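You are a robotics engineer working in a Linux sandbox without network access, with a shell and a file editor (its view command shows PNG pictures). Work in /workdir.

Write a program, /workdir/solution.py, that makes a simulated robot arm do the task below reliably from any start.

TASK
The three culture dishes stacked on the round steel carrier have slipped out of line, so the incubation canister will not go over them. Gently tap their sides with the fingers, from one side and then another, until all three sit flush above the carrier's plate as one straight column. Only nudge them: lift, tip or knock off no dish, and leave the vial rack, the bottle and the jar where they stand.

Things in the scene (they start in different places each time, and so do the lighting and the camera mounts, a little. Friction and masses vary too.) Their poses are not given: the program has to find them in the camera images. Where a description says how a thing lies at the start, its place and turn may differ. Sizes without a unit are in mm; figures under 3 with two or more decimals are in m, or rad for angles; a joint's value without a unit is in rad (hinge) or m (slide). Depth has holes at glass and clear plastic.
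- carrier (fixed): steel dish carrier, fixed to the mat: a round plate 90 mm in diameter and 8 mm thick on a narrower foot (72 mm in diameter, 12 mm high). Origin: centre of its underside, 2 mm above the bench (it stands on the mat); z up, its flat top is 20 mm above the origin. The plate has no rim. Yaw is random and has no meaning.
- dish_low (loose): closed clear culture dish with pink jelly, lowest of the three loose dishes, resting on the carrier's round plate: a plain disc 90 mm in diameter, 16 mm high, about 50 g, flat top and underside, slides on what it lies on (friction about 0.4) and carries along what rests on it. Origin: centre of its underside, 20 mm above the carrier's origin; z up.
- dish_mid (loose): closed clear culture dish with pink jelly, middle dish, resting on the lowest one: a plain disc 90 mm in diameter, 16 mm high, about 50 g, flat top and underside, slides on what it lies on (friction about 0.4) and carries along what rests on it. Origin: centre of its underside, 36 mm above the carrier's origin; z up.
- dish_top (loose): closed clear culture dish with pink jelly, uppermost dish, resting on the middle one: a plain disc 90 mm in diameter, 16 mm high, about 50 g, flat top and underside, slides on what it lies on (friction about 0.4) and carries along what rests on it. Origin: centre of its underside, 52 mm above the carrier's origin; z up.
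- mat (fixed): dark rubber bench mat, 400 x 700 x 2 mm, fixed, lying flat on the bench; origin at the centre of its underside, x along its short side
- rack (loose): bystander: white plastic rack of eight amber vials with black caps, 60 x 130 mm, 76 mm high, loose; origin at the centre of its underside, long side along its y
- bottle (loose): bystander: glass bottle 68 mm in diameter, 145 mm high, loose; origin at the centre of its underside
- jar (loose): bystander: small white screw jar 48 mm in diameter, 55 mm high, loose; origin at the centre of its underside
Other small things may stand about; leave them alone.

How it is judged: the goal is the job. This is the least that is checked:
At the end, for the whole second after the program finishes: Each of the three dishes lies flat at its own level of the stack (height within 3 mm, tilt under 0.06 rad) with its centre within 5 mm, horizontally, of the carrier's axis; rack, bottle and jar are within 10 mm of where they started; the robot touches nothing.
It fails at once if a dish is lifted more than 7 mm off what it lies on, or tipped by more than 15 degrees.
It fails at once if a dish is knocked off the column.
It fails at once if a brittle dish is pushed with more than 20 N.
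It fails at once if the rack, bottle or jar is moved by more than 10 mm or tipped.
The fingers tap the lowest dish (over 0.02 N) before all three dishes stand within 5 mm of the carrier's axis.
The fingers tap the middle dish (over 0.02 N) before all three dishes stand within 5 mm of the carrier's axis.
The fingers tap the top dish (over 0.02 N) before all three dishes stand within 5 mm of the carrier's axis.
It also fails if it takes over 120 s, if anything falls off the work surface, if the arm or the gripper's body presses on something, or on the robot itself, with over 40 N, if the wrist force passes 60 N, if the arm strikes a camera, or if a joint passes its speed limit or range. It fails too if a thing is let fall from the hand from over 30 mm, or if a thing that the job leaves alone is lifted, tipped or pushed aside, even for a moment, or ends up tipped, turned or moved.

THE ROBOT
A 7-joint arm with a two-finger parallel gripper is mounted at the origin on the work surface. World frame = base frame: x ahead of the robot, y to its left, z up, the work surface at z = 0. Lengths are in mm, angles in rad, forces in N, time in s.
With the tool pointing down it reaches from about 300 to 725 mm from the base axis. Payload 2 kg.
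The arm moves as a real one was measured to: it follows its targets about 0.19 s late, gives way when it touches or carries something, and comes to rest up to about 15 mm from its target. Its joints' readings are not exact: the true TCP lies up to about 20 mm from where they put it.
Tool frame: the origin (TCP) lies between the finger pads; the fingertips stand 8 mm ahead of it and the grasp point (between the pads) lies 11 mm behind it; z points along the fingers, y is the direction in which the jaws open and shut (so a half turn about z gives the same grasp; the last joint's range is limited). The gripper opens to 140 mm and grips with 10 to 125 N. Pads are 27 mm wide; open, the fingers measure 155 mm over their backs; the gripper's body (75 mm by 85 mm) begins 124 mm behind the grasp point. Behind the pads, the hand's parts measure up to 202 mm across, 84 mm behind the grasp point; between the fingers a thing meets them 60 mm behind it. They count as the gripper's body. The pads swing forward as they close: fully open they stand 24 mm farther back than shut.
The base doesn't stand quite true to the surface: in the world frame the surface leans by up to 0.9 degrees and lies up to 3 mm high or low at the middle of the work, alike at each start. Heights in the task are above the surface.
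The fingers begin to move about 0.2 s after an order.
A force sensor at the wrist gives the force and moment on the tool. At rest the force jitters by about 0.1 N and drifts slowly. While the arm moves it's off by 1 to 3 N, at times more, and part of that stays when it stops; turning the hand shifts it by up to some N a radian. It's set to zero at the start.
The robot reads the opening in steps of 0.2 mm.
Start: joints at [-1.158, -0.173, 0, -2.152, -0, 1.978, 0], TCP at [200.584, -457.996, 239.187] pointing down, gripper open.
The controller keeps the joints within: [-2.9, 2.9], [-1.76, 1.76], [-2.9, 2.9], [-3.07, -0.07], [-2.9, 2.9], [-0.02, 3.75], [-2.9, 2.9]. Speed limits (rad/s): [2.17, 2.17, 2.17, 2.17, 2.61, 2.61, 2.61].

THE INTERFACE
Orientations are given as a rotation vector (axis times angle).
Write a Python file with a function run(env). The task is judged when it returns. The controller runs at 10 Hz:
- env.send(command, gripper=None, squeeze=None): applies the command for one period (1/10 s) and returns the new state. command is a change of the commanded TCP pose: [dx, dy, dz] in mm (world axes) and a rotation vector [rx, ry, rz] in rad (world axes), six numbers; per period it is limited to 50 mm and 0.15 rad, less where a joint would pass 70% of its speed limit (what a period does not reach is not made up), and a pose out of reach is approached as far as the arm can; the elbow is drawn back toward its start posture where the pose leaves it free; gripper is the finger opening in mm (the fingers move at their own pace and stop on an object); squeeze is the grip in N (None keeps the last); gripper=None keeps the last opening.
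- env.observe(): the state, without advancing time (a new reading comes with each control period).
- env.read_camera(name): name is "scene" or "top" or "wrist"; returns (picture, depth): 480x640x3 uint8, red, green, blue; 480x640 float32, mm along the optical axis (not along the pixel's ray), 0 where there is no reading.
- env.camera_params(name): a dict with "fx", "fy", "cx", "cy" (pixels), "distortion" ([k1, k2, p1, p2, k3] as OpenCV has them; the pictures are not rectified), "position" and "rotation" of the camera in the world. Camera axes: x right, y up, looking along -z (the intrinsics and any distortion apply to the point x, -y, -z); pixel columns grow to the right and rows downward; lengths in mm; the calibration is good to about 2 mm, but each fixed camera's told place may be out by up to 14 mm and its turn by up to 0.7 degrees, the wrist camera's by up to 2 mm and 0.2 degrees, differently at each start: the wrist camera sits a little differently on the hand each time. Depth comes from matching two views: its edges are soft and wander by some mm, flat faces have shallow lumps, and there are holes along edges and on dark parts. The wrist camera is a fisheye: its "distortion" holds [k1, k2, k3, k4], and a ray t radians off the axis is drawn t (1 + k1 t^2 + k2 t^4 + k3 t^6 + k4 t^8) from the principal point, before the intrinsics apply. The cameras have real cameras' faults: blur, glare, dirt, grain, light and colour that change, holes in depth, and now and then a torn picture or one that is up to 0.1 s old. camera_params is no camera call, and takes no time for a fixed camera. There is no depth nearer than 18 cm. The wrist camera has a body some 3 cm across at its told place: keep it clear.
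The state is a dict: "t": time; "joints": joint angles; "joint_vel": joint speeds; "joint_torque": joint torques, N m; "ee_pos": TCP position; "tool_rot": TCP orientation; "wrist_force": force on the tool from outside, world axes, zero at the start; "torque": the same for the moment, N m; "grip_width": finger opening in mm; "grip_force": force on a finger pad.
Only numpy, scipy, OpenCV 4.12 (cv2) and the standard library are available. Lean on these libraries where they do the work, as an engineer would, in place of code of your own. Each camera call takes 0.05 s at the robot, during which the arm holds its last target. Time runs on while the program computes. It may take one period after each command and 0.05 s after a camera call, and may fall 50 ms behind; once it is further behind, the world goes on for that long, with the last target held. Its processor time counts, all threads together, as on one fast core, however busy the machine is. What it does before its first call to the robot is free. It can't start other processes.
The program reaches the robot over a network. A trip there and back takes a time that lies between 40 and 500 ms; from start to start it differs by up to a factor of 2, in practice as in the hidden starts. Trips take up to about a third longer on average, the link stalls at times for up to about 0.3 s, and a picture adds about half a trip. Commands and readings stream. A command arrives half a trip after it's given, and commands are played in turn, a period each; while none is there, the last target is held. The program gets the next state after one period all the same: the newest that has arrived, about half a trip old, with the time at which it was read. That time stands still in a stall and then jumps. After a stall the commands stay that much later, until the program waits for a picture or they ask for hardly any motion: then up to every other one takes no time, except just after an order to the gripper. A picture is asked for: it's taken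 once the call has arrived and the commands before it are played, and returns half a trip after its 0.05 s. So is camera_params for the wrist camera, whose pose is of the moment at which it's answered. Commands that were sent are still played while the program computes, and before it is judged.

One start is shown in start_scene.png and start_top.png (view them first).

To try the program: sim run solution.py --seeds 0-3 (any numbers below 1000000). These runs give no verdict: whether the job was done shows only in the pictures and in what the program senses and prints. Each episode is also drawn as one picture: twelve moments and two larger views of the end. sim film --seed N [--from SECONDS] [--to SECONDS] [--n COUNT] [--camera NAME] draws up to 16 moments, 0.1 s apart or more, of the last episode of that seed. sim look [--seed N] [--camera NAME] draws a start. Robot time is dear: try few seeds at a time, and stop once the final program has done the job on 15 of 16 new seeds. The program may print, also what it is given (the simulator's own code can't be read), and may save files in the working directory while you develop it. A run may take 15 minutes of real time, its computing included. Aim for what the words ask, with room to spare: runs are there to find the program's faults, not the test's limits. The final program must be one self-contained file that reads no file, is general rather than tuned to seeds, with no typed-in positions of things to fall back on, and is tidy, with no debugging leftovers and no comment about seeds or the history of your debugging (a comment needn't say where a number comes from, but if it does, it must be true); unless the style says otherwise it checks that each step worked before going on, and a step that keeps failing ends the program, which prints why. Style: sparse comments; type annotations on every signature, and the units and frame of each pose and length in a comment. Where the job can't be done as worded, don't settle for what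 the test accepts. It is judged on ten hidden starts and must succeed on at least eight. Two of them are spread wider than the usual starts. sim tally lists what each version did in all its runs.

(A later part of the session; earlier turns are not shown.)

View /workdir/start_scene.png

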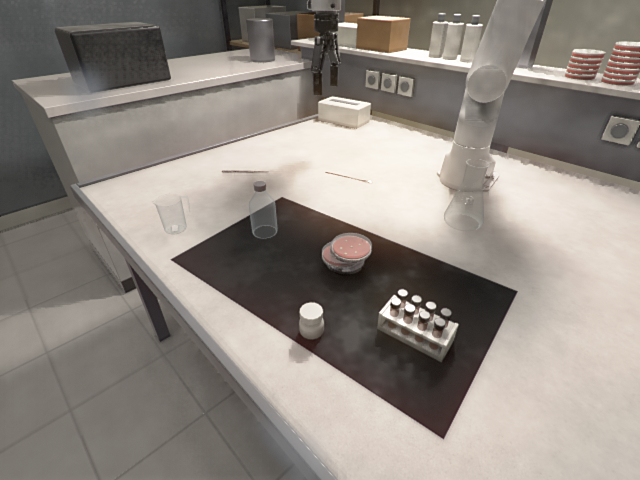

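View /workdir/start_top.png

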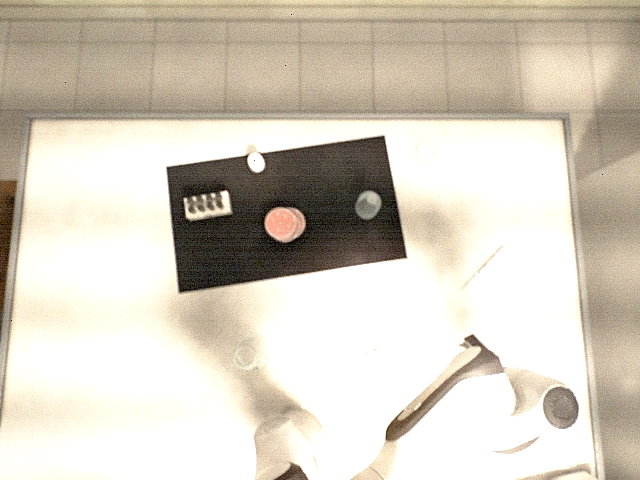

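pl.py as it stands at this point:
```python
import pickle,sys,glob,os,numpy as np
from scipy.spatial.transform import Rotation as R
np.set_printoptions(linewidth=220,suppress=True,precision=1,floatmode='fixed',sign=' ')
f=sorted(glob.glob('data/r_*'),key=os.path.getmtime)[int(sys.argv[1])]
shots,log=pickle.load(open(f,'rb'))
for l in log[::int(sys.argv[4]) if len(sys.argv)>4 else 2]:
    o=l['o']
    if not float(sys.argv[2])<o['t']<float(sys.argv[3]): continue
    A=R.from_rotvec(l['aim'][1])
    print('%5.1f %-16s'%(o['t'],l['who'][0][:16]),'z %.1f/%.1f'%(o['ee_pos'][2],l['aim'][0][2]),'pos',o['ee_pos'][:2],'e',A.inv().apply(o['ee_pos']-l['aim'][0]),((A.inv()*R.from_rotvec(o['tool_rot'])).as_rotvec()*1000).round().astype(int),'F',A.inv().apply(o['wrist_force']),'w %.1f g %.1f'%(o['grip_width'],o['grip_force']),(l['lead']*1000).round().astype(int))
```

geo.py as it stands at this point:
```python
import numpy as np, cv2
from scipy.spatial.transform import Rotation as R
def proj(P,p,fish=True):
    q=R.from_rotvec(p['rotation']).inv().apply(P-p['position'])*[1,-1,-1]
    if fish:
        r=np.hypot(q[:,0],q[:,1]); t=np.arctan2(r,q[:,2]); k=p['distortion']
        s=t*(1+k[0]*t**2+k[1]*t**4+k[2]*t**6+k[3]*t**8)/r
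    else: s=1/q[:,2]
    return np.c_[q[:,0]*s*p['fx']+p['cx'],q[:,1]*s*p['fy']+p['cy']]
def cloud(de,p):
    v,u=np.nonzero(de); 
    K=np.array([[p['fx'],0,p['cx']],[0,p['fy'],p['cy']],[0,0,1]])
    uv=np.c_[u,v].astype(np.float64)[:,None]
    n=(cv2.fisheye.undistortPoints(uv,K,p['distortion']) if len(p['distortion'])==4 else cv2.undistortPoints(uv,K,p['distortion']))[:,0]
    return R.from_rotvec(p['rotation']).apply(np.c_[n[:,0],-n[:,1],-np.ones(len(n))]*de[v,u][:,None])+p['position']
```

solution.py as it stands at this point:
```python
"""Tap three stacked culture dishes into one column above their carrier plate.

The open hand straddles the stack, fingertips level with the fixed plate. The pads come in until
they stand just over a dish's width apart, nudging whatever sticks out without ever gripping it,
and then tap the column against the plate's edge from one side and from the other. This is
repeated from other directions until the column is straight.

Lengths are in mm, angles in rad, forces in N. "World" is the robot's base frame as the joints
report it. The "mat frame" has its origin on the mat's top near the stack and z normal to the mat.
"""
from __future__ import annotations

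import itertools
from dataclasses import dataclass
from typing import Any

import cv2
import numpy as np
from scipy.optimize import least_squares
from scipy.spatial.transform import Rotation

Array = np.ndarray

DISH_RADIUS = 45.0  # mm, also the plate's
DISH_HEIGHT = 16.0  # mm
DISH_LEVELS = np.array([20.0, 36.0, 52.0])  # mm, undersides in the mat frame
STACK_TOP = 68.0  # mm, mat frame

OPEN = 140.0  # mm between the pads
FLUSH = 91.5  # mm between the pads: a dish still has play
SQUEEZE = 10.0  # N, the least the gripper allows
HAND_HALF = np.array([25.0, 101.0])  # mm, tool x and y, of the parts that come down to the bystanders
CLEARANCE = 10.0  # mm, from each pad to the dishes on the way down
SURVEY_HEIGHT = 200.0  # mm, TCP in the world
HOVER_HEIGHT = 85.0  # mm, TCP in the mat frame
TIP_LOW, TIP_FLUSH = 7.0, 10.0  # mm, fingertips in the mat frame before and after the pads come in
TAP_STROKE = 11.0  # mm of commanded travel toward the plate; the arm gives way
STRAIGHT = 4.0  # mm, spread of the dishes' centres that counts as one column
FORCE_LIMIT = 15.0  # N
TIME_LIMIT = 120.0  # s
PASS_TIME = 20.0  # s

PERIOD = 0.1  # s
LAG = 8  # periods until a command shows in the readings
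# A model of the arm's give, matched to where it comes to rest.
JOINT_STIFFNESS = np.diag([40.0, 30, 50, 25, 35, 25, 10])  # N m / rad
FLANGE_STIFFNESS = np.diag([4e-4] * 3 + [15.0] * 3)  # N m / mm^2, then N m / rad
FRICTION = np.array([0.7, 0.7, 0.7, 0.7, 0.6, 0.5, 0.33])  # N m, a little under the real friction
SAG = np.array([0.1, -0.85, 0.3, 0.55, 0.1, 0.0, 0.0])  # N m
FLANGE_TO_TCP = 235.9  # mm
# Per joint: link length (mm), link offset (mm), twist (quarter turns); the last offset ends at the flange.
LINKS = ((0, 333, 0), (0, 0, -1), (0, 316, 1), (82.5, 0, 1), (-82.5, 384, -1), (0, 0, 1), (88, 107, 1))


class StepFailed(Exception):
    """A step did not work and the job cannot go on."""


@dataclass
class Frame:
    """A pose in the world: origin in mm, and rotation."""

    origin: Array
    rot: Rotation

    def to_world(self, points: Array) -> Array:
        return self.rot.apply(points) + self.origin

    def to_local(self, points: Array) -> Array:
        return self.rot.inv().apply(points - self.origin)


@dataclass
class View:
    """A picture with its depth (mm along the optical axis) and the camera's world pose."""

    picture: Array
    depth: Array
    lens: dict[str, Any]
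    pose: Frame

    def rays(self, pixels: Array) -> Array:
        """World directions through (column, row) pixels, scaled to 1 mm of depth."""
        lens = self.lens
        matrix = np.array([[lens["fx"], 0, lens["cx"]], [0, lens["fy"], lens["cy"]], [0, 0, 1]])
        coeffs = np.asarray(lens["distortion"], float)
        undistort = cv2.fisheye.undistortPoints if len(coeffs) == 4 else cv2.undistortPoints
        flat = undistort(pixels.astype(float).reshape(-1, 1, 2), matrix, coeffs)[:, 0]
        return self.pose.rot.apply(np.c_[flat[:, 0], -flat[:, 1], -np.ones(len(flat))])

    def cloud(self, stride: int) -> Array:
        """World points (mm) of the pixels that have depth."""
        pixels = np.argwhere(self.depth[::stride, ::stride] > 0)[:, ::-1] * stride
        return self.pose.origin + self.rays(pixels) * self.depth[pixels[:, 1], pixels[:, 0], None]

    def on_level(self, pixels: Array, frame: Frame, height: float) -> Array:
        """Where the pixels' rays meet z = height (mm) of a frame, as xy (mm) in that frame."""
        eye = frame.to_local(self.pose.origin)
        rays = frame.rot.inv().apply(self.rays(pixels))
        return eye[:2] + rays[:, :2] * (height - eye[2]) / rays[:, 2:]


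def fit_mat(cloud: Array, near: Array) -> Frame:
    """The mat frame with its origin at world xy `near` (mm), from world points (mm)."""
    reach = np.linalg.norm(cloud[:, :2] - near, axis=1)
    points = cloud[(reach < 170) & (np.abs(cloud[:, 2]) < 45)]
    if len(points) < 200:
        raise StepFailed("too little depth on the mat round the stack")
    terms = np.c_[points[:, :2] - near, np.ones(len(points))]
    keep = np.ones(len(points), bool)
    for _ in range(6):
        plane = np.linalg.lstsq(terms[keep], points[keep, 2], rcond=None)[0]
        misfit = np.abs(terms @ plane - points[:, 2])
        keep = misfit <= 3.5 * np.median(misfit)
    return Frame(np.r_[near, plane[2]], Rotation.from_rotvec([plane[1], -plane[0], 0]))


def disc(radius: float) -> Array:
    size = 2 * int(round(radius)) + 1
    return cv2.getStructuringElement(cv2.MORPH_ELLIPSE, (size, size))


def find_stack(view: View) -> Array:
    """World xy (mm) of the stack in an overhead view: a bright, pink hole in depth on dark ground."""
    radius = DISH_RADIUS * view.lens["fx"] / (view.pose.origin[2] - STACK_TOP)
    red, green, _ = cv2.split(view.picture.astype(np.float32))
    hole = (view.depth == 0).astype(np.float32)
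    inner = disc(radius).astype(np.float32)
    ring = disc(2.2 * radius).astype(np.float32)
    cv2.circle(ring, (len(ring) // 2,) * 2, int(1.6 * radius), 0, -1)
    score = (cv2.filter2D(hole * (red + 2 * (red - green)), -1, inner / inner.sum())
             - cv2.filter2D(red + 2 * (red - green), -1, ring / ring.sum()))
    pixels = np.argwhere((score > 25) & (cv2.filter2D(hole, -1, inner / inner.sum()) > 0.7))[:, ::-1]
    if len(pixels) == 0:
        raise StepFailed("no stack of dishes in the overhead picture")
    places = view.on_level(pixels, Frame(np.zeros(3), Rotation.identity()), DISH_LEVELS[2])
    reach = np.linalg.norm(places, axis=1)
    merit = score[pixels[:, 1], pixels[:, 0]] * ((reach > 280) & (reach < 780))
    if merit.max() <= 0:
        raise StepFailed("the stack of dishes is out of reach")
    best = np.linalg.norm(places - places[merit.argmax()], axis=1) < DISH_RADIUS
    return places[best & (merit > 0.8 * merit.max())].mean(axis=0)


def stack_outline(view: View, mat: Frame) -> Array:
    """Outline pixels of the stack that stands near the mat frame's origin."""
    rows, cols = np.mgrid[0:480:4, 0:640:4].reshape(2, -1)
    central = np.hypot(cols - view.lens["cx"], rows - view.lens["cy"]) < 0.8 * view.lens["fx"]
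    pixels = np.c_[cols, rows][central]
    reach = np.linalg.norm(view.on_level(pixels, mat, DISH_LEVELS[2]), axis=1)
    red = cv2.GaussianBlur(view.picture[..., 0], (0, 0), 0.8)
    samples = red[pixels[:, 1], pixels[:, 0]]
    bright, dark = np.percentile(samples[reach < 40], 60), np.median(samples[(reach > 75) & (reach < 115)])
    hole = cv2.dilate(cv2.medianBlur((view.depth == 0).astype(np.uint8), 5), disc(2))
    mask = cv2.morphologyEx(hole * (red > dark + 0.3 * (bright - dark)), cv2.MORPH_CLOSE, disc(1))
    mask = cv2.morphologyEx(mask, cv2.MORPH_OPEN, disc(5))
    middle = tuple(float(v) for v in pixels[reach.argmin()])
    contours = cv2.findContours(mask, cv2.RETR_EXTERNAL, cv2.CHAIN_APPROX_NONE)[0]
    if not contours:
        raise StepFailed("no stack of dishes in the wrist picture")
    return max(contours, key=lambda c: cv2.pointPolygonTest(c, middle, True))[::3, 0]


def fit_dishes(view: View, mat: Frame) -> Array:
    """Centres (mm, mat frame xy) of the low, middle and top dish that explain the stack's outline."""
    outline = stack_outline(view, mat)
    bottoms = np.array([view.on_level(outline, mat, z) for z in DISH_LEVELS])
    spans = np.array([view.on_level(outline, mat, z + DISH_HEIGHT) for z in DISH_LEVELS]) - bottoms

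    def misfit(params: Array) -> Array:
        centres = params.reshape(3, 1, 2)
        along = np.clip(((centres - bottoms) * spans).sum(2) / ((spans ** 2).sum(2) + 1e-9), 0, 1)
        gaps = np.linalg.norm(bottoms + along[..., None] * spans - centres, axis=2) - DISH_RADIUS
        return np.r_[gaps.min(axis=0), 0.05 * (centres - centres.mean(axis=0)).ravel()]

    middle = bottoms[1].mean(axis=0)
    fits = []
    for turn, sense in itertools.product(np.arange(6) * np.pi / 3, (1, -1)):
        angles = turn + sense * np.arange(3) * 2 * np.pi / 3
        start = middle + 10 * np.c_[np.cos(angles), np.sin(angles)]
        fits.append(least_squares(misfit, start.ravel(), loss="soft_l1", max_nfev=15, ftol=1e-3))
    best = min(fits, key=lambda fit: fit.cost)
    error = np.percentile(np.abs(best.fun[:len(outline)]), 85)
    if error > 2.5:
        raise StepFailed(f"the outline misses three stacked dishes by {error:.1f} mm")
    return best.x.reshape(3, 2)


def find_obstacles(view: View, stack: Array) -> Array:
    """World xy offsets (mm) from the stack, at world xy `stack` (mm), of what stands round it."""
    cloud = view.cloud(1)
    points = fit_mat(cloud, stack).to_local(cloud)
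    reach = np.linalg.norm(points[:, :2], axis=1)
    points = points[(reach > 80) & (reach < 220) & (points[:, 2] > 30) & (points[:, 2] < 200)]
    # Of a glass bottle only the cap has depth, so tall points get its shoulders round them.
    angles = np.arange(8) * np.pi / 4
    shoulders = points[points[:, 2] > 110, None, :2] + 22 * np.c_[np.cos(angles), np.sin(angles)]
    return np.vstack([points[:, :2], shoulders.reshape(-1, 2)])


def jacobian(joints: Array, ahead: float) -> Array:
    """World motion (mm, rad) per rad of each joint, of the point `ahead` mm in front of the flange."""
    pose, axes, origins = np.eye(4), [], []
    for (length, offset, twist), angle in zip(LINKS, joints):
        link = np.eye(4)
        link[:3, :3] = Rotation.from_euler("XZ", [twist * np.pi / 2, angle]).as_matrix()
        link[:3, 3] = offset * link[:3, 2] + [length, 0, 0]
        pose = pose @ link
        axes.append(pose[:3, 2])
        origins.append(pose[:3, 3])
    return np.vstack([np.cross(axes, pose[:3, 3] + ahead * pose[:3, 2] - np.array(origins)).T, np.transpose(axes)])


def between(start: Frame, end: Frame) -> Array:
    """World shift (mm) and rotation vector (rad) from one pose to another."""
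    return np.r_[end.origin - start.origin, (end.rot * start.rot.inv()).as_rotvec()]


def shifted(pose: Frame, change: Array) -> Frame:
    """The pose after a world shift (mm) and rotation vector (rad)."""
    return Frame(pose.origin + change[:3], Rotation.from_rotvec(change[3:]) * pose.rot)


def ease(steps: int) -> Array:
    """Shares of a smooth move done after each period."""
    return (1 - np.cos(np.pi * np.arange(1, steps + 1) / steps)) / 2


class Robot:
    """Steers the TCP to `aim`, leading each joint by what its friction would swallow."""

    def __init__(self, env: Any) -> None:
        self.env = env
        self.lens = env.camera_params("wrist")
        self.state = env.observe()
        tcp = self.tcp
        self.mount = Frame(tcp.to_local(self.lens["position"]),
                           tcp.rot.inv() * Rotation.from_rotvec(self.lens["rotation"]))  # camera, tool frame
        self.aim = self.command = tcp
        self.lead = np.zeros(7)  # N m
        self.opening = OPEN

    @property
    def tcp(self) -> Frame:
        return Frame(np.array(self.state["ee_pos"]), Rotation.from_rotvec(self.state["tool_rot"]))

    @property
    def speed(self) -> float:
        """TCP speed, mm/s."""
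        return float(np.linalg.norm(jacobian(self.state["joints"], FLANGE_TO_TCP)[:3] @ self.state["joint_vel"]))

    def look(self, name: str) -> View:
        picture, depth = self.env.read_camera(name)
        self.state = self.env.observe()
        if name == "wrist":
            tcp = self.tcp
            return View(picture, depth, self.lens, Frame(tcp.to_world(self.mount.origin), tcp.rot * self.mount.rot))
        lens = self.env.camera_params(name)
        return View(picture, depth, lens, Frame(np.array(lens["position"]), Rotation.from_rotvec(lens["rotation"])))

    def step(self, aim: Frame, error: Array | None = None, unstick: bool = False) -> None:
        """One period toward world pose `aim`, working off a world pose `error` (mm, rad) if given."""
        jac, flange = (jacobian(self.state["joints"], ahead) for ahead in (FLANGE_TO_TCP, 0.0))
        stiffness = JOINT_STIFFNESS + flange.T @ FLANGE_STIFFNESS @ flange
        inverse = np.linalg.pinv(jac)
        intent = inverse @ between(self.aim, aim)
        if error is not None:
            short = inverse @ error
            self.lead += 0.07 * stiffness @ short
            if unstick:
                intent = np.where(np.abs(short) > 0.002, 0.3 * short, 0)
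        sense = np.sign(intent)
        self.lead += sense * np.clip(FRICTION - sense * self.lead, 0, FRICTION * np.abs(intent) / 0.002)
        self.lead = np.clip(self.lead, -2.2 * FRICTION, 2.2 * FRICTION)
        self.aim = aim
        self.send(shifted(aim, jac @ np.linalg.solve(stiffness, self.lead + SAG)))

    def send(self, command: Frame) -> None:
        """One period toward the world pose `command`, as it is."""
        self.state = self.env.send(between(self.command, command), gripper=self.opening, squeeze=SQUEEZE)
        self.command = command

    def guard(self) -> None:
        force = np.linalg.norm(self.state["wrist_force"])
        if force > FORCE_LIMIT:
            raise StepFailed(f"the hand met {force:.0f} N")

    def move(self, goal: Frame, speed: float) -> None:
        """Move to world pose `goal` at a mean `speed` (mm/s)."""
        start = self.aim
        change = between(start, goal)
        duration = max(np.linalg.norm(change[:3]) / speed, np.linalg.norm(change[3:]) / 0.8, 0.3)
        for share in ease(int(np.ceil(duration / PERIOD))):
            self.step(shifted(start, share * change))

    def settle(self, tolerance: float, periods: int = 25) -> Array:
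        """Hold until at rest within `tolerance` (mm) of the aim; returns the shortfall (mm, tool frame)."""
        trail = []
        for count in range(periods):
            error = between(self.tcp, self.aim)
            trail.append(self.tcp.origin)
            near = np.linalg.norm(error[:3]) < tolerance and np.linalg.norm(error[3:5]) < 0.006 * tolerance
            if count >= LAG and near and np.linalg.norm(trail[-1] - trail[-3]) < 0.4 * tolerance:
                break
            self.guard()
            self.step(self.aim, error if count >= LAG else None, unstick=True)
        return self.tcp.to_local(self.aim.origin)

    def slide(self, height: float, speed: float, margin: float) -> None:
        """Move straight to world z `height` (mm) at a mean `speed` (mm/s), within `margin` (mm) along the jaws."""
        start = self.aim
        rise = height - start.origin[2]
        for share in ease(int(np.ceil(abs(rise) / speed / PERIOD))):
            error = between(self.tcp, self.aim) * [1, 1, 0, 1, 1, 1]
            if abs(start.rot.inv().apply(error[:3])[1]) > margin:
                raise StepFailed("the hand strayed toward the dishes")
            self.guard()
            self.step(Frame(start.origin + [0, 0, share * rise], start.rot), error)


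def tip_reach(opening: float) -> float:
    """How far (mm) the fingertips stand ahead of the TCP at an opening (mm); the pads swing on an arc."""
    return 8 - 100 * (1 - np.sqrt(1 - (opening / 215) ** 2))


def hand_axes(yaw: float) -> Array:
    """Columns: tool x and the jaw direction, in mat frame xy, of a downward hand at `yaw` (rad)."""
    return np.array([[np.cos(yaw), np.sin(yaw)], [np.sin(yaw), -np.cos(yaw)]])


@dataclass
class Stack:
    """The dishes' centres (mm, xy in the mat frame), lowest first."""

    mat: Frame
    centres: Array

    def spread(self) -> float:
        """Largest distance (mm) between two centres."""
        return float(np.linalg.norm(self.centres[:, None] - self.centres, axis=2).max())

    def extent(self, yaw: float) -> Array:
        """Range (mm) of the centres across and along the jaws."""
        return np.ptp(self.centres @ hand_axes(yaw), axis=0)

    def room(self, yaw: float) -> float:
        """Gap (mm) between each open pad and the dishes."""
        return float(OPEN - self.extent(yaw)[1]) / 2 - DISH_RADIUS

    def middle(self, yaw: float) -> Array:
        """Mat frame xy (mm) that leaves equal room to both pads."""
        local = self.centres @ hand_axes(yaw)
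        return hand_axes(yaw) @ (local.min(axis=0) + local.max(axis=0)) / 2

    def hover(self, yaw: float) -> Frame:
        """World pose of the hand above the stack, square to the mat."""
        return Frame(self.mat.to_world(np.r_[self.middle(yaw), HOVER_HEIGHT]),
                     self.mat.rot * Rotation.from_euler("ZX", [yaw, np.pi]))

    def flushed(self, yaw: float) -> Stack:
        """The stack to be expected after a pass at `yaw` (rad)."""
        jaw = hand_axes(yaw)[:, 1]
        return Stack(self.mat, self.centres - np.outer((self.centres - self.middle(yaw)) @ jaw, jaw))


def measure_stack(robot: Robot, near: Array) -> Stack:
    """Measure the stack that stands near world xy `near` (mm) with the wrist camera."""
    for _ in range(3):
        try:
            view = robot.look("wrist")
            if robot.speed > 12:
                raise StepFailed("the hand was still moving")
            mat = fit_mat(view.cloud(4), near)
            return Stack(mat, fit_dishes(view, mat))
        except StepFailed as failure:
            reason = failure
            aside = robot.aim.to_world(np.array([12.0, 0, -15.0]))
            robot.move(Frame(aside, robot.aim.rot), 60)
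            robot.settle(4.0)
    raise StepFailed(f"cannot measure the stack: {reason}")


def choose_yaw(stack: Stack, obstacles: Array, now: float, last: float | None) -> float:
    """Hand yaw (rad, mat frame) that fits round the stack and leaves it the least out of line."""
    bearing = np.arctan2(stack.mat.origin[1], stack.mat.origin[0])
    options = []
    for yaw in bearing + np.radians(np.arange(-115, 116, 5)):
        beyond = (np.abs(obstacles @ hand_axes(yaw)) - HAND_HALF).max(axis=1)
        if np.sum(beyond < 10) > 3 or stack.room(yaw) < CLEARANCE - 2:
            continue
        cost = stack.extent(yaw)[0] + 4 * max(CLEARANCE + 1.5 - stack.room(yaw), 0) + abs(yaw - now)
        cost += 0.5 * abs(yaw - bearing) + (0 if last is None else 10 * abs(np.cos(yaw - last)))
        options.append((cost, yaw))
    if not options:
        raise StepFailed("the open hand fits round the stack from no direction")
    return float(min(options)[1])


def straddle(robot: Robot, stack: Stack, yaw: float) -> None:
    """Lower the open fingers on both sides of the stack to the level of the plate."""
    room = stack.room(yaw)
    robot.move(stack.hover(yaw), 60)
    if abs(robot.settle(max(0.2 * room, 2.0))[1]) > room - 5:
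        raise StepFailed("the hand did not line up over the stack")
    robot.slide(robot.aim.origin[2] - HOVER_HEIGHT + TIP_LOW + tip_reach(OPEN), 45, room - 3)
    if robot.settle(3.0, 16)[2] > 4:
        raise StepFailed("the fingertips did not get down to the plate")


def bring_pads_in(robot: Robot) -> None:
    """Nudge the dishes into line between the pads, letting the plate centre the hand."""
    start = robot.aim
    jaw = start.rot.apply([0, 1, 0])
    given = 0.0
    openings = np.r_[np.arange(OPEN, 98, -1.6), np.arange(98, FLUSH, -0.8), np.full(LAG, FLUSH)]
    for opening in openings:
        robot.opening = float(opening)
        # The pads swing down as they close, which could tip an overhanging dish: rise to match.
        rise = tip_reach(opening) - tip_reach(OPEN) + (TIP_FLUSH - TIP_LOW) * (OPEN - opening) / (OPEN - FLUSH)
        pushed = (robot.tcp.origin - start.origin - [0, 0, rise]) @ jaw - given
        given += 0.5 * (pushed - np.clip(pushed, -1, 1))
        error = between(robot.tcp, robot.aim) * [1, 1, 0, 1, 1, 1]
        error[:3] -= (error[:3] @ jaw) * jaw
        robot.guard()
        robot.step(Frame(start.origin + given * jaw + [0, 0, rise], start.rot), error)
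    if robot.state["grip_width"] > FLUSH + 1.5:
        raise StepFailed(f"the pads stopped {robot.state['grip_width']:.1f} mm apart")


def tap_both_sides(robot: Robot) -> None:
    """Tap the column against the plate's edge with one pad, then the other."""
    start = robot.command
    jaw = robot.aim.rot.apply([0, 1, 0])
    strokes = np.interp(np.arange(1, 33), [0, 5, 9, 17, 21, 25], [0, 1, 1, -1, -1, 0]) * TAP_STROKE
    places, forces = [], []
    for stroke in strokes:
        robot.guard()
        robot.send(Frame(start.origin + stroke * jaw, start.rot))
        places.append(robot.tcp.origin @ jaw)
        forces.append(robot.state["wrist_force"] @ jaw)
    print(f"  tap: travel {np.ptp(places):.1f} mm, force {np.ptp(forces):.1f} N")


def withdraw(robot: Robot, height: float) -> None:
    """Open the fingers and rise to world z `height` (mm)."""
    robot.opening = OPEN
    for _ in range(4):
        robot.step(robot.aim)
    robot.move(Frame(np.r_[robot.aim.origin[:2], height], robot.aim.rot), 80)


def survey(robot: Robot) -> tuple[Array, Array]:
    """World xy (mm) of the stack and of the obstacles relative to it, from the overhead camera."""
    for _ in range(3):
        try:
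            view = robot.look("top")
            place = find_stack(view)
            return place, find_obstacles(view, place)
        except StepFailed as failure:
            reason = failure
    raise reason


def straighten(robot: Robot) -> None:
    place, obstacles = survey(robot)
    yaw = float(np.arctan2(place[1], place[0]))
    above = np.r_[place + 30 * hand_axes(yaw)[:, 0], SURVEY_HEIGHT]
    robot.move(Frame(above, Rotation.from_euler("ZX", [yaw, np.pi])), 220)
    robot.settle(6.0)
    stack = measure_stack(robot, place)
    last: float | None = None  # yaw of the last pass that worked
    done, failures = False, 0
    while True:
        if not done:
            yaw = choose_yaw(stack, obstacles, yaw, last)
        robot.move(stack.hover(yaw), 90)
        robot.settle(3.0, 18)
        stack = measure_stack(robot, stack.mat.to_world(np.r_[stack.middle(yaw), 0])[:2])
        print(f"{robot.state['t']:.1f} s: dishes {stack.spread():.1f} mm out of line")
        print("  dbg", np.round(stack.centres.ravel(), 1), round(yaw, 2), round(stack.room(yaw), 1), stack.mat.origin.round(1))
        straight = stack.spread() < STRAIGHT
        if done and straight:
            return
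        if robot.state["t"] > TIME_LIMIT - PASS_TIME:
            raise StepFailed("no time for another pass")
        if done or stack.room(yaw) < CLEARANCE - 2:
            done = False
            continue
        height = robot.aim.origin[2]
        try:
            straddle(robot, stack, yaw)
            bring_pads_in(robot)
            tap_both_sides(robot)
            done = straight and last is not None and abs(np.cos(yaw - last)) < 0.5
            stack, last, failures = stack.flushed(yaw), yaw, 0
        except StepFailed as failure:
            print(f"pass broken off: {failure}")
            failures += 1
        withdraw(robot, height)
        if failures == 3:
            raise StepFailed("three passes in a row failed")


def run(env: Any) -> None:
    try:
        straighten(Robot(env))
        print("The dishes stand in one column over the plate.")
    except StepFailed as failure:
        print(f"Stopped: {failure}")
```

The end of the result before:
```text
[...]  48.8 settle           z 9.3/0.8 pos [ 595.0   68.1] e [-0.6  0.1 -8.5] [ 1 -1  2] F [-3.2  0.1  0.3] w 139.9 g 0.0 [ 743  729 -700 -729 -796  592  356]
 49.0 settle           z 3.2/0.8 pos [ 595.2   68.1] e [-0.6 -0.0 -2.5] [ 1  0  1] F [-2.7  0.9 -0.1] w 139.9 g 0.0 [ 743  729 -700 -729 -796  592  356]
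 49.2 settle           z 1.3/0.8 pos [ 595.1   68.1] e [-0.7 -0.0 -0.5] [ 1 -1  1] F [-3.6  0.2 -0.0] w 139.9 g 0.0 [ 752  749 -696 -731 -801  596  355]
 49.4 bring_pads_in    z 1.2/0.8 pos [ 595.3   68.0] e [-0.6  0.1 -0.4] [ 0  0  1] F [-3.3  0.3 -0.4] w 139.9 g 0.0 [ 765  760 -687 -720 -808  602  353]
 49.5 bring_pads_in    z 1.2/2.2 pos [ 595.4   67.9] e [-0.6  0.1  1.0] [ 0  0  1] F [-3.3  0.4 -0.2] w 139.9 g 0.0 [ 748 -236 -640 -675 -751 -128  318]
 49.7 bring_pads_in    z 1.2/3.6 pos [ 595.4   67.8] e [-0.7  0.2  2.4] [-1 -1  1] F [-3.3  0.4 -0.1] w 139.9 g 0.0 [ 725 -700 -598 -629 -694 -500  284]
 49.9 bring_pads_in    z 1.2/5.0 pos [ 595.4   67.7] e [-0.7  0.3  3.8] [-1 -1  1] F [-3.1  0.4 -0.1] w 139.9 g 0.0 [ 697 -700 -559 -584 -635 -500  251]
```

```bash
cd /workdir; sim film --seed 0 --from 14 --to 23 --n 12 --camera scene; python3 pl.py -1 50 56 1 | cut -c1-150
cat > crops.py <<'E'
import pickle,sys,glob,os
from solution import *
from geo import proj
rows=[]
for f in sorted(glob.glob('data/r_*'),key=os.path.getmtime)[-int(sys.argv[1]):]:
    shots,log=pickle.load(open(f,'rb'))
    lens=shots[0][1]; o=log[0]['o']; t=Frame(o['ee_pos'],Rotation.from_rotvec(o['tool_rot']))
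    mo=t.to_local(lens['position']); mr=t.rot.inv()*Rotation.from_rotvec(lens['rotation'])
    r=[]; c=[l for l in log if 'bring_pads_in' in l['who']]; c=(c[-1]['o']['ee_pos'] if c else log[-1]['o']['ee_pos'])[:2]
    for s in shots:
        if s[0]=='wrist':
            im=s[1][0][150:370,185:405,::-1].copy(); o=s[2]; t=Frame(o['ee_pos'],Rotation.from_rotvec(o['tool_rot']))
            v=View(*s[1],lens,Frame(t.to_world(mo),t.rot*mr)); im=cv2.resize(im,(264,264),interpolation=cv2.INTER_CUBIC)
            cv2.putText(im,'%.0f'%o['t'],(3,15),0,.5,(0,255,0)); r.append(im)
    p=shots[-1][1]; u,v=proj(np.r_[c,35][None],p,False)[0].astype(int)
    last=cv2.resize(shots[-2][1][0][v-44:v+44,u-44:u+44,::-1],(264,264),interpolation=cv2.INTER_CUBIC)
    r=r[:1]+r[1:][-6:]; r+=[np.zeros_like(last)]*(7-len(r))+[last]; rows.append(np.hstack(r))
cv2.imwrite('m.png',np.vstack(rows))
E
python3 crops.py 1; ls -t pics | head -1
```

View /workdir/m.png

```text
picture: /workdir/pics/part_0_0.png
 50.1 bring_pads_in    z 1.2/5.6 pos [ 595.5   67.6] e [-0.7  0.3  4.5] [-2 -1  0] F [-3.2  0.4 -0.1] w 139.9 g 0.0 [ 681 -700 -541 -561 -604 -500  23
 50.2 bring_pads_in    z 1.2/6.3 pos [ 595.5   67.6] e [-0.7  0.3  5.1] [-2 -1  0] F [-3.3  0.5 -0.1] w 139.9 g 0.0 [ 662 -700 -524 -538 -573 -500  21
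 50.3 bring_pads_in    z 1.2/6.9 pos [ 595.5   67.6] e [-0.7  0.3  5.7] [-2 -1  0] F [-3.2  0.6 -0.0] w 139.9 g 0.0 [ 642 -700 -509 -516 -541 -500  20
 50.4 bring_pads_in    z 1.2/7.6 pos [ 595.5   67.7] e [-0.7  0.2  6.4] [-2 -1  0] F [-3.1  0.6 -0.3] w 138.5 g 0.0 [ 621 -700 -494 -493 -510 -500  18
 50.5 bring_pads_in    z 1.2/8.2 pos [ 595.5   67.8] e [-0.7  0.1  7.0] [-2 -1  0] F [-3.2  0.4  0.1] w 136.9 g 0.0 [ 600 -700 -480 -472 -478 -500  17
 50.6 bring_pads_in    z 1.3/8.8 pos [ 595.5   67.8] e [-0.7  0.0  7.5] [-2 -1  0] F [-3.1  0.4  0.1] w 135.3 g 0.0 [ 579 -700 -466 -450 -447 -500  15
 50.7 bring_pads_in    z 1.6/9.4 pos [ 595.6   67.9] e [-0.5  0.0  7.8] [-2  0  0] F [-3.1  0.2  0.1] w 133.7 g 0.0 [ 557 -700 -453 -430 -416 -500  14
 50.7 bring_pads_in    z 2.0/10.0 pos [ 595.8   67.9] e [-0.4  0.1  8.0] [-2  0  0] F [-3.1  0.4 -0.1] w 132.3 g 0.0 [ 535 -700 -441 -410 -384 -501  1
 50.9 bring_pads_in    z 3.0/10.6 pos [ 595.9   67.9] e [-0.3  0.1  7.5] [-3  1  0] F [-3.5  0.2  0.2] w 130.4 g 0.0 [ 512 -700 -430 -390 -354 -504  1
 51.0 bring_pads_in    z 3.7/11.1 pos [ 595.9   67.9] e [-0.3  0.2  7.5] [-3  1  0] F [-3.3  0.4  0.2] w 128.8 g 0.0 [ 489 -700 -420 -369 -323 -508   
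 51.1 bring_pads_in    z 4.4/11.7 pos [ 595.9   67.9] e [-0.3  0.2  7.3] [-3  1  0] F [-3.2  0.6  0.0] w 127.2 g 0.0 [ 465 -700 -410 -348 -292 -512   
 51.2 bring_pads_in    z 5.5/12.3 pos [ 595.9   67.8] e [-0.3  0.2  6.8] [-3  1  0] F [-3.3  0.4  0.2] w 124.2 g 0.0 [ 441 -700 -400 -325 -261 -517   
 51.3 bring_pads_in    z 6.0/12.8 pos [ 595.9   67.8] e [-0.3  0.3  6.8] [-3  1  0] F [-3.2  0.4  0.1] w 122.8 g 0.0 [ 417 -700 -391 -300 -230 -521   
 51.4 bring_pads_in    z 6.5/13.3 pos [ 595.9   67.8] e [-0.3  0.3  6.9] [-3  1  0] F [-3.4  0.5  0.2] w 122.4 g 0.0 [ 393 -700 -381 -275 -199 -526   
 51.5 bring_pads_in    z 7.1/13.9 pos [ 595.9   67.8] e [-0.4  0.3  6.8] [-3  1  0] F [-3.1  0.2  0.4] w 120.8 g 0.0 [ 368 -700 -372 -248 -168 -531   
 51.6 bring_pads_in    z 7.6/14.4 pos [ 595.8   67.7] e [-0.4  0.3  6.7] [-3  1  0] F [-3.0  0.3  0.3] w 119.2 g 0.0 [ 344 -700 -364 -221 -138 -535   
 51.7 bring_pads_in    z 8.2/14.9 pos [ 595.8   67.7] e [-0.4  0.3  6.7] [-3  1  0] F [-3.3  0.6  0.0] w 117.6 g 0.0 [ 319 -700 -355 -194 -107 -540   
 51.8 bring_pads_in    z 8.9/15.4 pos [ 595.8   67.7] e [-0.4  0.3  6.5] [-3  1  0] F [-3.0  0.8  0.2] w 116.0 g 0.0 [ 295 -700 -347 -165  -77 -544  -
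 51.9 bring_pads_in    z 9.4/15.9 pos [ 595.7   67.7] e [-0.5  0.4  6.5] [-3  0  0] F [-3.3  0.4  0.4] w 114.4 g 0.0 [ 270 -700 -339 -135  -47 -548  -
 52.0 bring_pads_in    z 10.1/16.4 pos [ 595.7   67.6] e [-0.5  0.4  6.3] [-3  0  0] F [-3.3  0.6  0.4] w 111.8 g 0.0 [ 246 -700 -330 -104  -17 -552  
 52.1 bring_pads_in    z 10.6/16.5 pos [ 595.7   67.6] e [-0.6  0.4  5.9] [-3  0  0] F [-3.4  0.5  0.4] w 110.1 g 0.0 [ 226 -700 -331  -88    0 -555  
 52.2 bring_pads_in    z 11.2/16.7 pos [ 595.6   67.6] e [-0.6  0.4  5.6] [-3  0  0] F [-3.2  0.3  0.7] w 108.5 g 0.0 [ 205 -700 -328  -66   22 -559  
 52.3 bring_pads_in    z 11.7/17.0 pos [ 595.6   67.5] e [-0.7  0.4  5.3] [-3  0  0] F [-3.5  0.7  0.7] w 106.9 g 0.0 [ 183 -700 -325  -43   43 -562  
 52.4 bring_pads_in    z 12.2/17.2 pos [ 595.5   67.5] e [-0.7  0.4  5.0] [-3  0  0] F [-3.5  0.9  0.4] w 105.7 g 0.0 [ 162 -700 -322  -20   65 -564  
 52.5 bring_pads_in    z 12.7/17.4 pos [ 595.5   67.5] e [-0.8  0.5  4.7] [-3  0  0] F [-3.4  0.8  0.6] w 104.1 g 0.0 [ 141 -700 -319    5   87 -567  
 52.6 bring_pads_in    z 13.2/17.7 pos [ 595.4   67.5] e [-0.8  0.5  4.5] [-4  0  0] F [-3.2  0.7  0.5] w 102.5 g 0.0 [ 119 -700 -316   30  109 -569  
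 52.6 bring_pads_in    z 13.4/17.9 pos [ 595.4   67.5] e [-0.8  0.5  4.5] [-4  0  0] F [-3.1  0.7  0.5] w 101.7 g 0.0 [  98 -700 -313   56  131 -571 -
 52.8 bring_pads_in    z 13.9/18.1 pos [ 595.4   67.4] e [-0.9  0.5  4.3] [-4  0  0] F [-3.2  0.6  0.7] w 100.1 g 0.0 [  77 -700 -310   82  153 -572 -
 52.9 bring_pads_in    z 14.6/18.3 pos [ 595.3   67.4] e [-0.9  0.5  3.7] [-4  0  0] F [-3.2  0.8  0.3] w 98.1 g 0.0 [  55 -700 -307  109  175 -573 -1
 53.0 bring_pads_in    z 14.9/18.4 pos [ 595.3   67.4] e [-0.9  0.5  3.5] [-4  0  0] F [-3.1  0.7  0.4] w 97.3 g 0.0 [  36 -700 -308  125  190 -575 -1
 53.1 bring_pads_in    z 15.1/18.4 pos [ 595.3   67.4] e [-1.0  0.6  3.3] [-4 -1  0] F [-3.2  0.6  0.3] w 96.7 g 0.0 [  18 -698 -310  141  204 -575 -1
 53.2 bring_pads_in    z 15.3/18.4 pos [ 595.2   67.3] e [-1.0  0.6  3.1] [-4 -1  0] F [-3.0  0.8  0.2] w 95.9 g 0.0 [  -1 -696 -311  156  218 -576 -1
 53.3 bring_pads_in    z 15.5/18.4 pos [ 595.2   67.3] e [-1.0  0.6  2.9] [-4 -1  0] F [-3.1  0.5  0.3] w 94.9 g 0.0 [ -20 -694 -312  173  232 -576 -1
 53.4 bring_pads_in    z 15.7/18.4 pos [ 595.2   67.3] e [-1.1  0.6  2.7] [-4 -1  1] F [-3.1  0.5  0.1] w 94.1 g 0.0 [ -38 -692 -314  189  246 -576 -1
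 53.5 bring_pads_in    z 15.9/18.4 pos [ 595.2   67.3] e [-1.1  0.6  2.5] [-4 -1  1] F [-3.4  0.5  0.3] w 94.1 g 0.0 [ -57 -690 -315  206  261 -576 -1
 53.5 bring_pads_in    z 15.9/18.4 pos [ 595.2   67.3] e [-1.1  0.6  2.5] [-4 -1  1] F [-3.4  0.5  0.3] w 94.1 g 0.0 [ -75 -688 -316  223  275 -576 -1
 53.6 bring_pads_in    z 16.1/18.4 pos [ 595.1   67.2] e [-1.1  0.6  2.3] [-4 -1  1] F [-3.2  0.5  0.5] w 93.3 g 0.0 [ -94 -686 -317  240  290 -576 -1
 53.7 withdraw         z 16.3/18.4 pos [ 595.1   67.2] e [-1.2  0.7  2.1] [-4 -1  1] F [-3.1  0.4  0.4] w 92.5 g 0.0 [ -94 -686 -317  240  290 -576 -1
 53.9 withdraw         z 16.5/18.4 pos [ 595.0   67.2] e [-1.2  0.7  1.9] [-4 -1  1] F [-3.3  0.6  0.3] w 91.5 g 0.0 [ -94 -686 -317  240  290 -576 -1
 54.0 withdraw         z 16.5/18.4 pos [ 595.0   67.2] e [-1.2  0.7  1.9] [-4 -1  1] F [-3.2  0.6  0.3] w 91.5 g 0.0 [ -94 -686 -317  240  290 -576 -1
 54.0 withdraw         z 16.5/18.4 pos [ 595.0   67.2] e [-1.2  0.7  1.9] [-4 -1  1] F [-3.3  0.6  0.3] w 91.5 g 0.0 [ -94 -686 -317  240  290 -576 -1
 54.1 move             z 16.5/20.3 pos [ 595.0   67.2] e [-1.2  0.6  3.8] [-4 -1  1] F [-3.3  0.5  0.2] w 91.5 g 0.0 [-116 -700 -276  357  359 -576 -1
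 54.3 move             z 16.5/25.7 pos [ 595.0   67.2] e [-1.4  0.5  9.2] [-4 -1  1] F [-3.3  0.6  0.2] w 91.5 g 0.0 [-181 -700 -158  697  559 -576 -3
 54.4 move             z 16.5/34.2 pos [ 595.1   67.2] e [-1.6  0.2 17.6] [-4 -1  1] F [-3.3  0.5  0.3] w 91.5 g 0.0 [-282 -700   26  700  600 -576 -3
 54.5 move             z 16.6/44.9 pos [ 595.1   67.2] e [-1.9 -0.1 28.3] [-4 -1  1] F [-3.3  0.5  0.3] w 91.5 g 0.0 [-409 -700  257  700  600 -576 -3
 54.6 move             z 16.6/56.7 pos [ 595.1   67.1] e [-2.2 -0.4 40.1] [-4 -1  1] F [-3.3  0.5 -0.0] w 107.5 g 0.0 [-549 -700  511  700  600 -576 -
 54.7 move             z 16.7/68.6 pos [ 595.2   67.0] e [-2.5 -0.6 51.9] [-4 -1  1] F [-3.3  0.5 -0.2] w 134.7 g 0.0 [-688 -700  700  700  600 -576 -
 54.8 move             z 16.8/79.3 pos [ 595.4   66.9] e [-2.7 -0.9 62.4] [-4 -1  1] F [-3.3  0.6  0.2] w 139.9 g 0.0 [-700 -700  700  700  600 -576 -
 54.9 move             z 16.9/87.8 pos [ 595.4   67.0] e [-2.9 -1.2 70.8] [-4 -1  2] F [-3.4  0.4  0.3] w 139.9 g 0.0 [-700 -700  700  700  600 -576 -
 55.0 move             z 18.1/93.2 pos [ 595.6   67.1] e [-2.7 -1.4 75.1] [-3 -2  3] F [-3.8  0.2  0.5] w 139.9 g 0.0 [-700 -700  700  700  600 -576 -
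 55.1 move             z 24.1/95.1 pos [ 596.8   67.6] e [-1.3 -1.3 71.0] [ 0 -2  3] F [-3.4  1.4  0.7] w 139.9 g 0.0 [-700 -700  700  700  600 -576 -
 55.2 move             z 32.2/95.0 pos [ 597.8   67.8] e [-0.1 -0.8 62.9] [ 0 -2  3] F [-2.5  0.6  1.0] w 139.9 g 0.0 [-700 -669  700  696  593 -551 -
 55.3 move             z 39.2/94.9 pos [ 598.4   67.9] e [ 0.7 -0.5 55.8] [ 1 -2  4] F [-3.6  0.4  0.7] w 139.9 g 0.0 [-700 -608  700  686  579 -500 -
 55.4 move             z 51.2/94.9 pos [ 599.0   68.0] e [  1.6   0.0  43.7] [ 1 -2  5] F [-2.6  0.9 -0.5] w 139.9 g 0.0 [-700 -579  700  680  573 -47
 55.5 settle           z 70.2/94.9 pos [ 599.4   68.0] e [  2.5   0.8  24.8] [ 1  0  5] F [-3.1  1.1 -0.5] w 139.9 g 0.0 [-700 -579  700  680  573 -47
 55.6 settle           z 81.2/94.9 pos [ 599.3   67.8] e [  2.7   1.2  13.8] [ 1  1  5] F [-3.8  0.7 -0.2] w 139.9 g 0.0 [-700 -579  700  680  573 -47
 55.7 settle           z 85.8/94.9 pos [ 599.2   67.8] e [ 2.7  1.4  9.2] [ 1  1  5] F [-3.2  1.2 -0.9] w 139.9 g 0.0 [-700 -579  700  680  573 -475 -
 55.8 settle           z 92.1/94.9 pos [ 598.9   67.7] e [ 2.6  1.6  2.9] [ 1  2  5] F [-3.0  0.2 -0.4] w 139.9 g 0.0 [-700 -579  700  680  573 -475 -
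 55.9 settle           z 95.5/94.9 pos [ 598.5   67.6] e [ 2.2  1.6 -0.5] [ 1  2  5] F [-3.4 -0.1 -0.4] w 139.9 g 0.0 [-700 -579  700  680  573 -475 -
 56.0 settle           z 96.1/94.9 pos [ 598.3   67.6] e [ 2.1  1.6 -1.1] [ 1  2  5] F [-3.6  0.2  0.7] w 139.9 g 0.0 [-700 -579  700  680  573 -475 -
part_0_0.png
```

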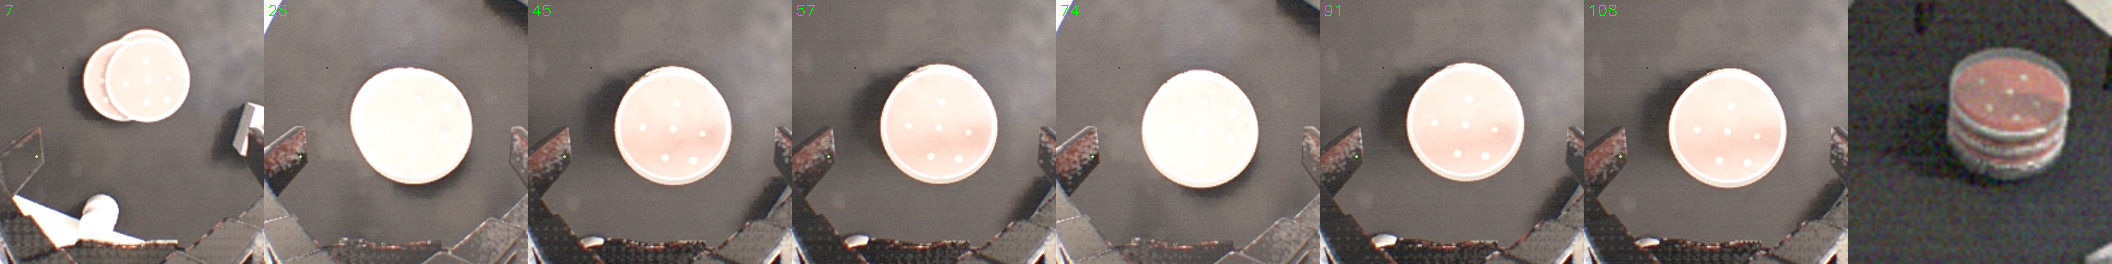

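View /workdir/pics/part_0_0.png

```bash
cd /workdir; cat > v10.py <<'E'
import pickle,sys,glob,os
from solution import *
from geo import proj
np.set_printoptions(linewidth=220,suppress=True,precision=1,floatmode='fixed',sign=' ')
def views(f):
    shots,log=pickle.load(open(f,'rb'))
    lens=shots[0][1]; o=log[0]['o']; t=Frame(o['ee_pos'],Rotation.from_rotvec(o['tool_rot']))
    mo=t.to_local(lens['position']); mr=t.rot.inv()*Rotation.from_rotvec(lens['rotation'])
    for s in shots:
        if s[0]=='wrist':
            o=s[2]; t=Frame(o['ee_pos'],Rotation.from_rotvec(o['tool_rot']))
            yield View(*s[1],lens,Frame(t.to_world(mo),t.rot*mr)),o
if __name__=='__main__':
  for f in sorted(glob.glob('data/r_*'),key=os.path.getmtime)[-int(sys.argv[1]):]:
    ims=[]
    for v,o in list(views(f))[1:]:
        mat=fit_mat(v.cloud(4),o['ee_pos'][:2]); ol=stack_outline(v,mat)
        b=v.on_level(ol,mat,20.); s=v.on_level(ol,mat,68.)-b
        def m(p):
            a=np.clip(((p[:2]-b)*s).sum(1)/(s*s).sum(1),0,1); return np.linalg.norm(b+a[:,None]*s-p[:2],axis=1)-p[2]
        r=least_squares(m,[0,0,45],loss='soft_l1'); print(round(o['t']),r.x,np.percentile(r.fun,[2,10,50,90,98]))
        im=cv2.resize(v.picture[190:350,225:385,::-1],None,fx=3,fy=3,interpolation=cv2.INTER_CUBIC)
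        for p in ol: cv2.circle(im,tuple(int(x) for x in (p-[225,190])*3+1),1,(0,200,0),-1)
        ims.append(im)
    cv2.imwrite('m.png',np.hstack(ims[1:5]))
E
python3 v10.py 1
```

View /workdir/m.png

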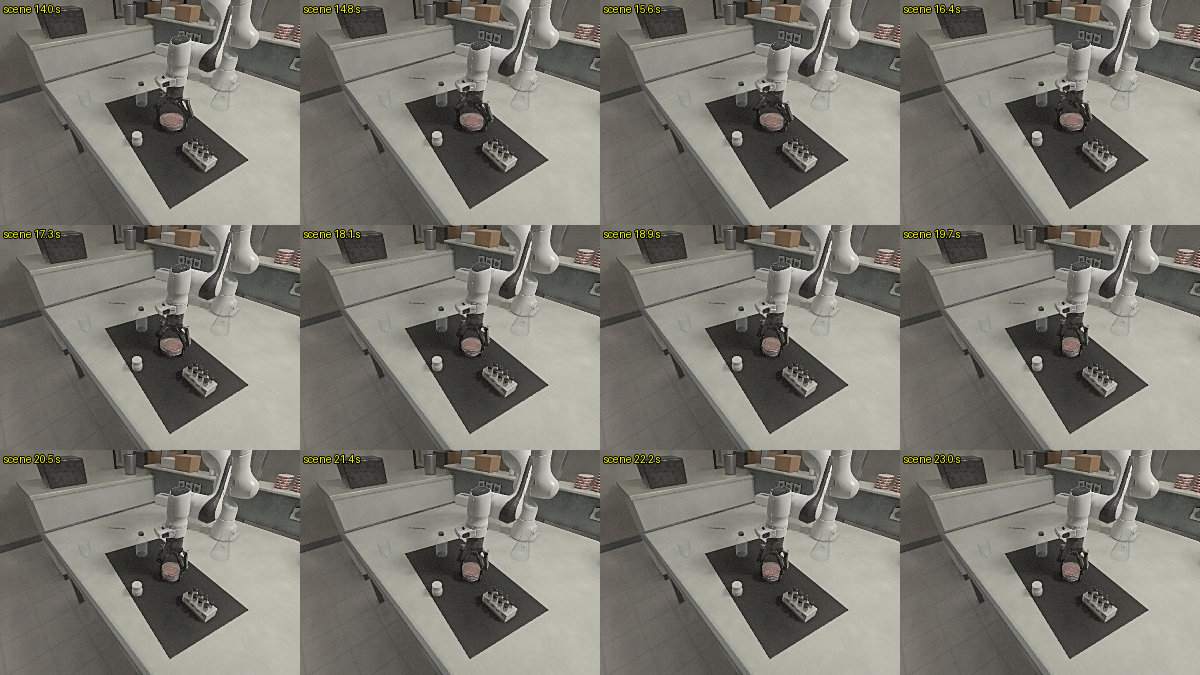

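```text
10 [-0.7 10.2 54.0] [-8.5 -6.3  0.1  3.9  4.6]
28 [  4.4   1.1  46.2] [-4.5 -3.0  0.2  2.6  3.1]
45 [ 2.6 -1.4 45.5] [-0.8 -0.6 -0.1  0.6  0.9]
57 [ 0.8 -0.6 45.5] [-1.0 -0.7 -0.0  0.6  1.1]
74 [ 2.7 -3.9 45.2] [-1.3 -0.8 -0.0  0.6  1.3]
91 [-0.7 -2.1 45.3] [-0.6 -0.4  0.0  0.4  0.6]
108 [ 4.2 -1.8 45.3] [-0.7 -0.5  0.1  0.5  0.8]
```

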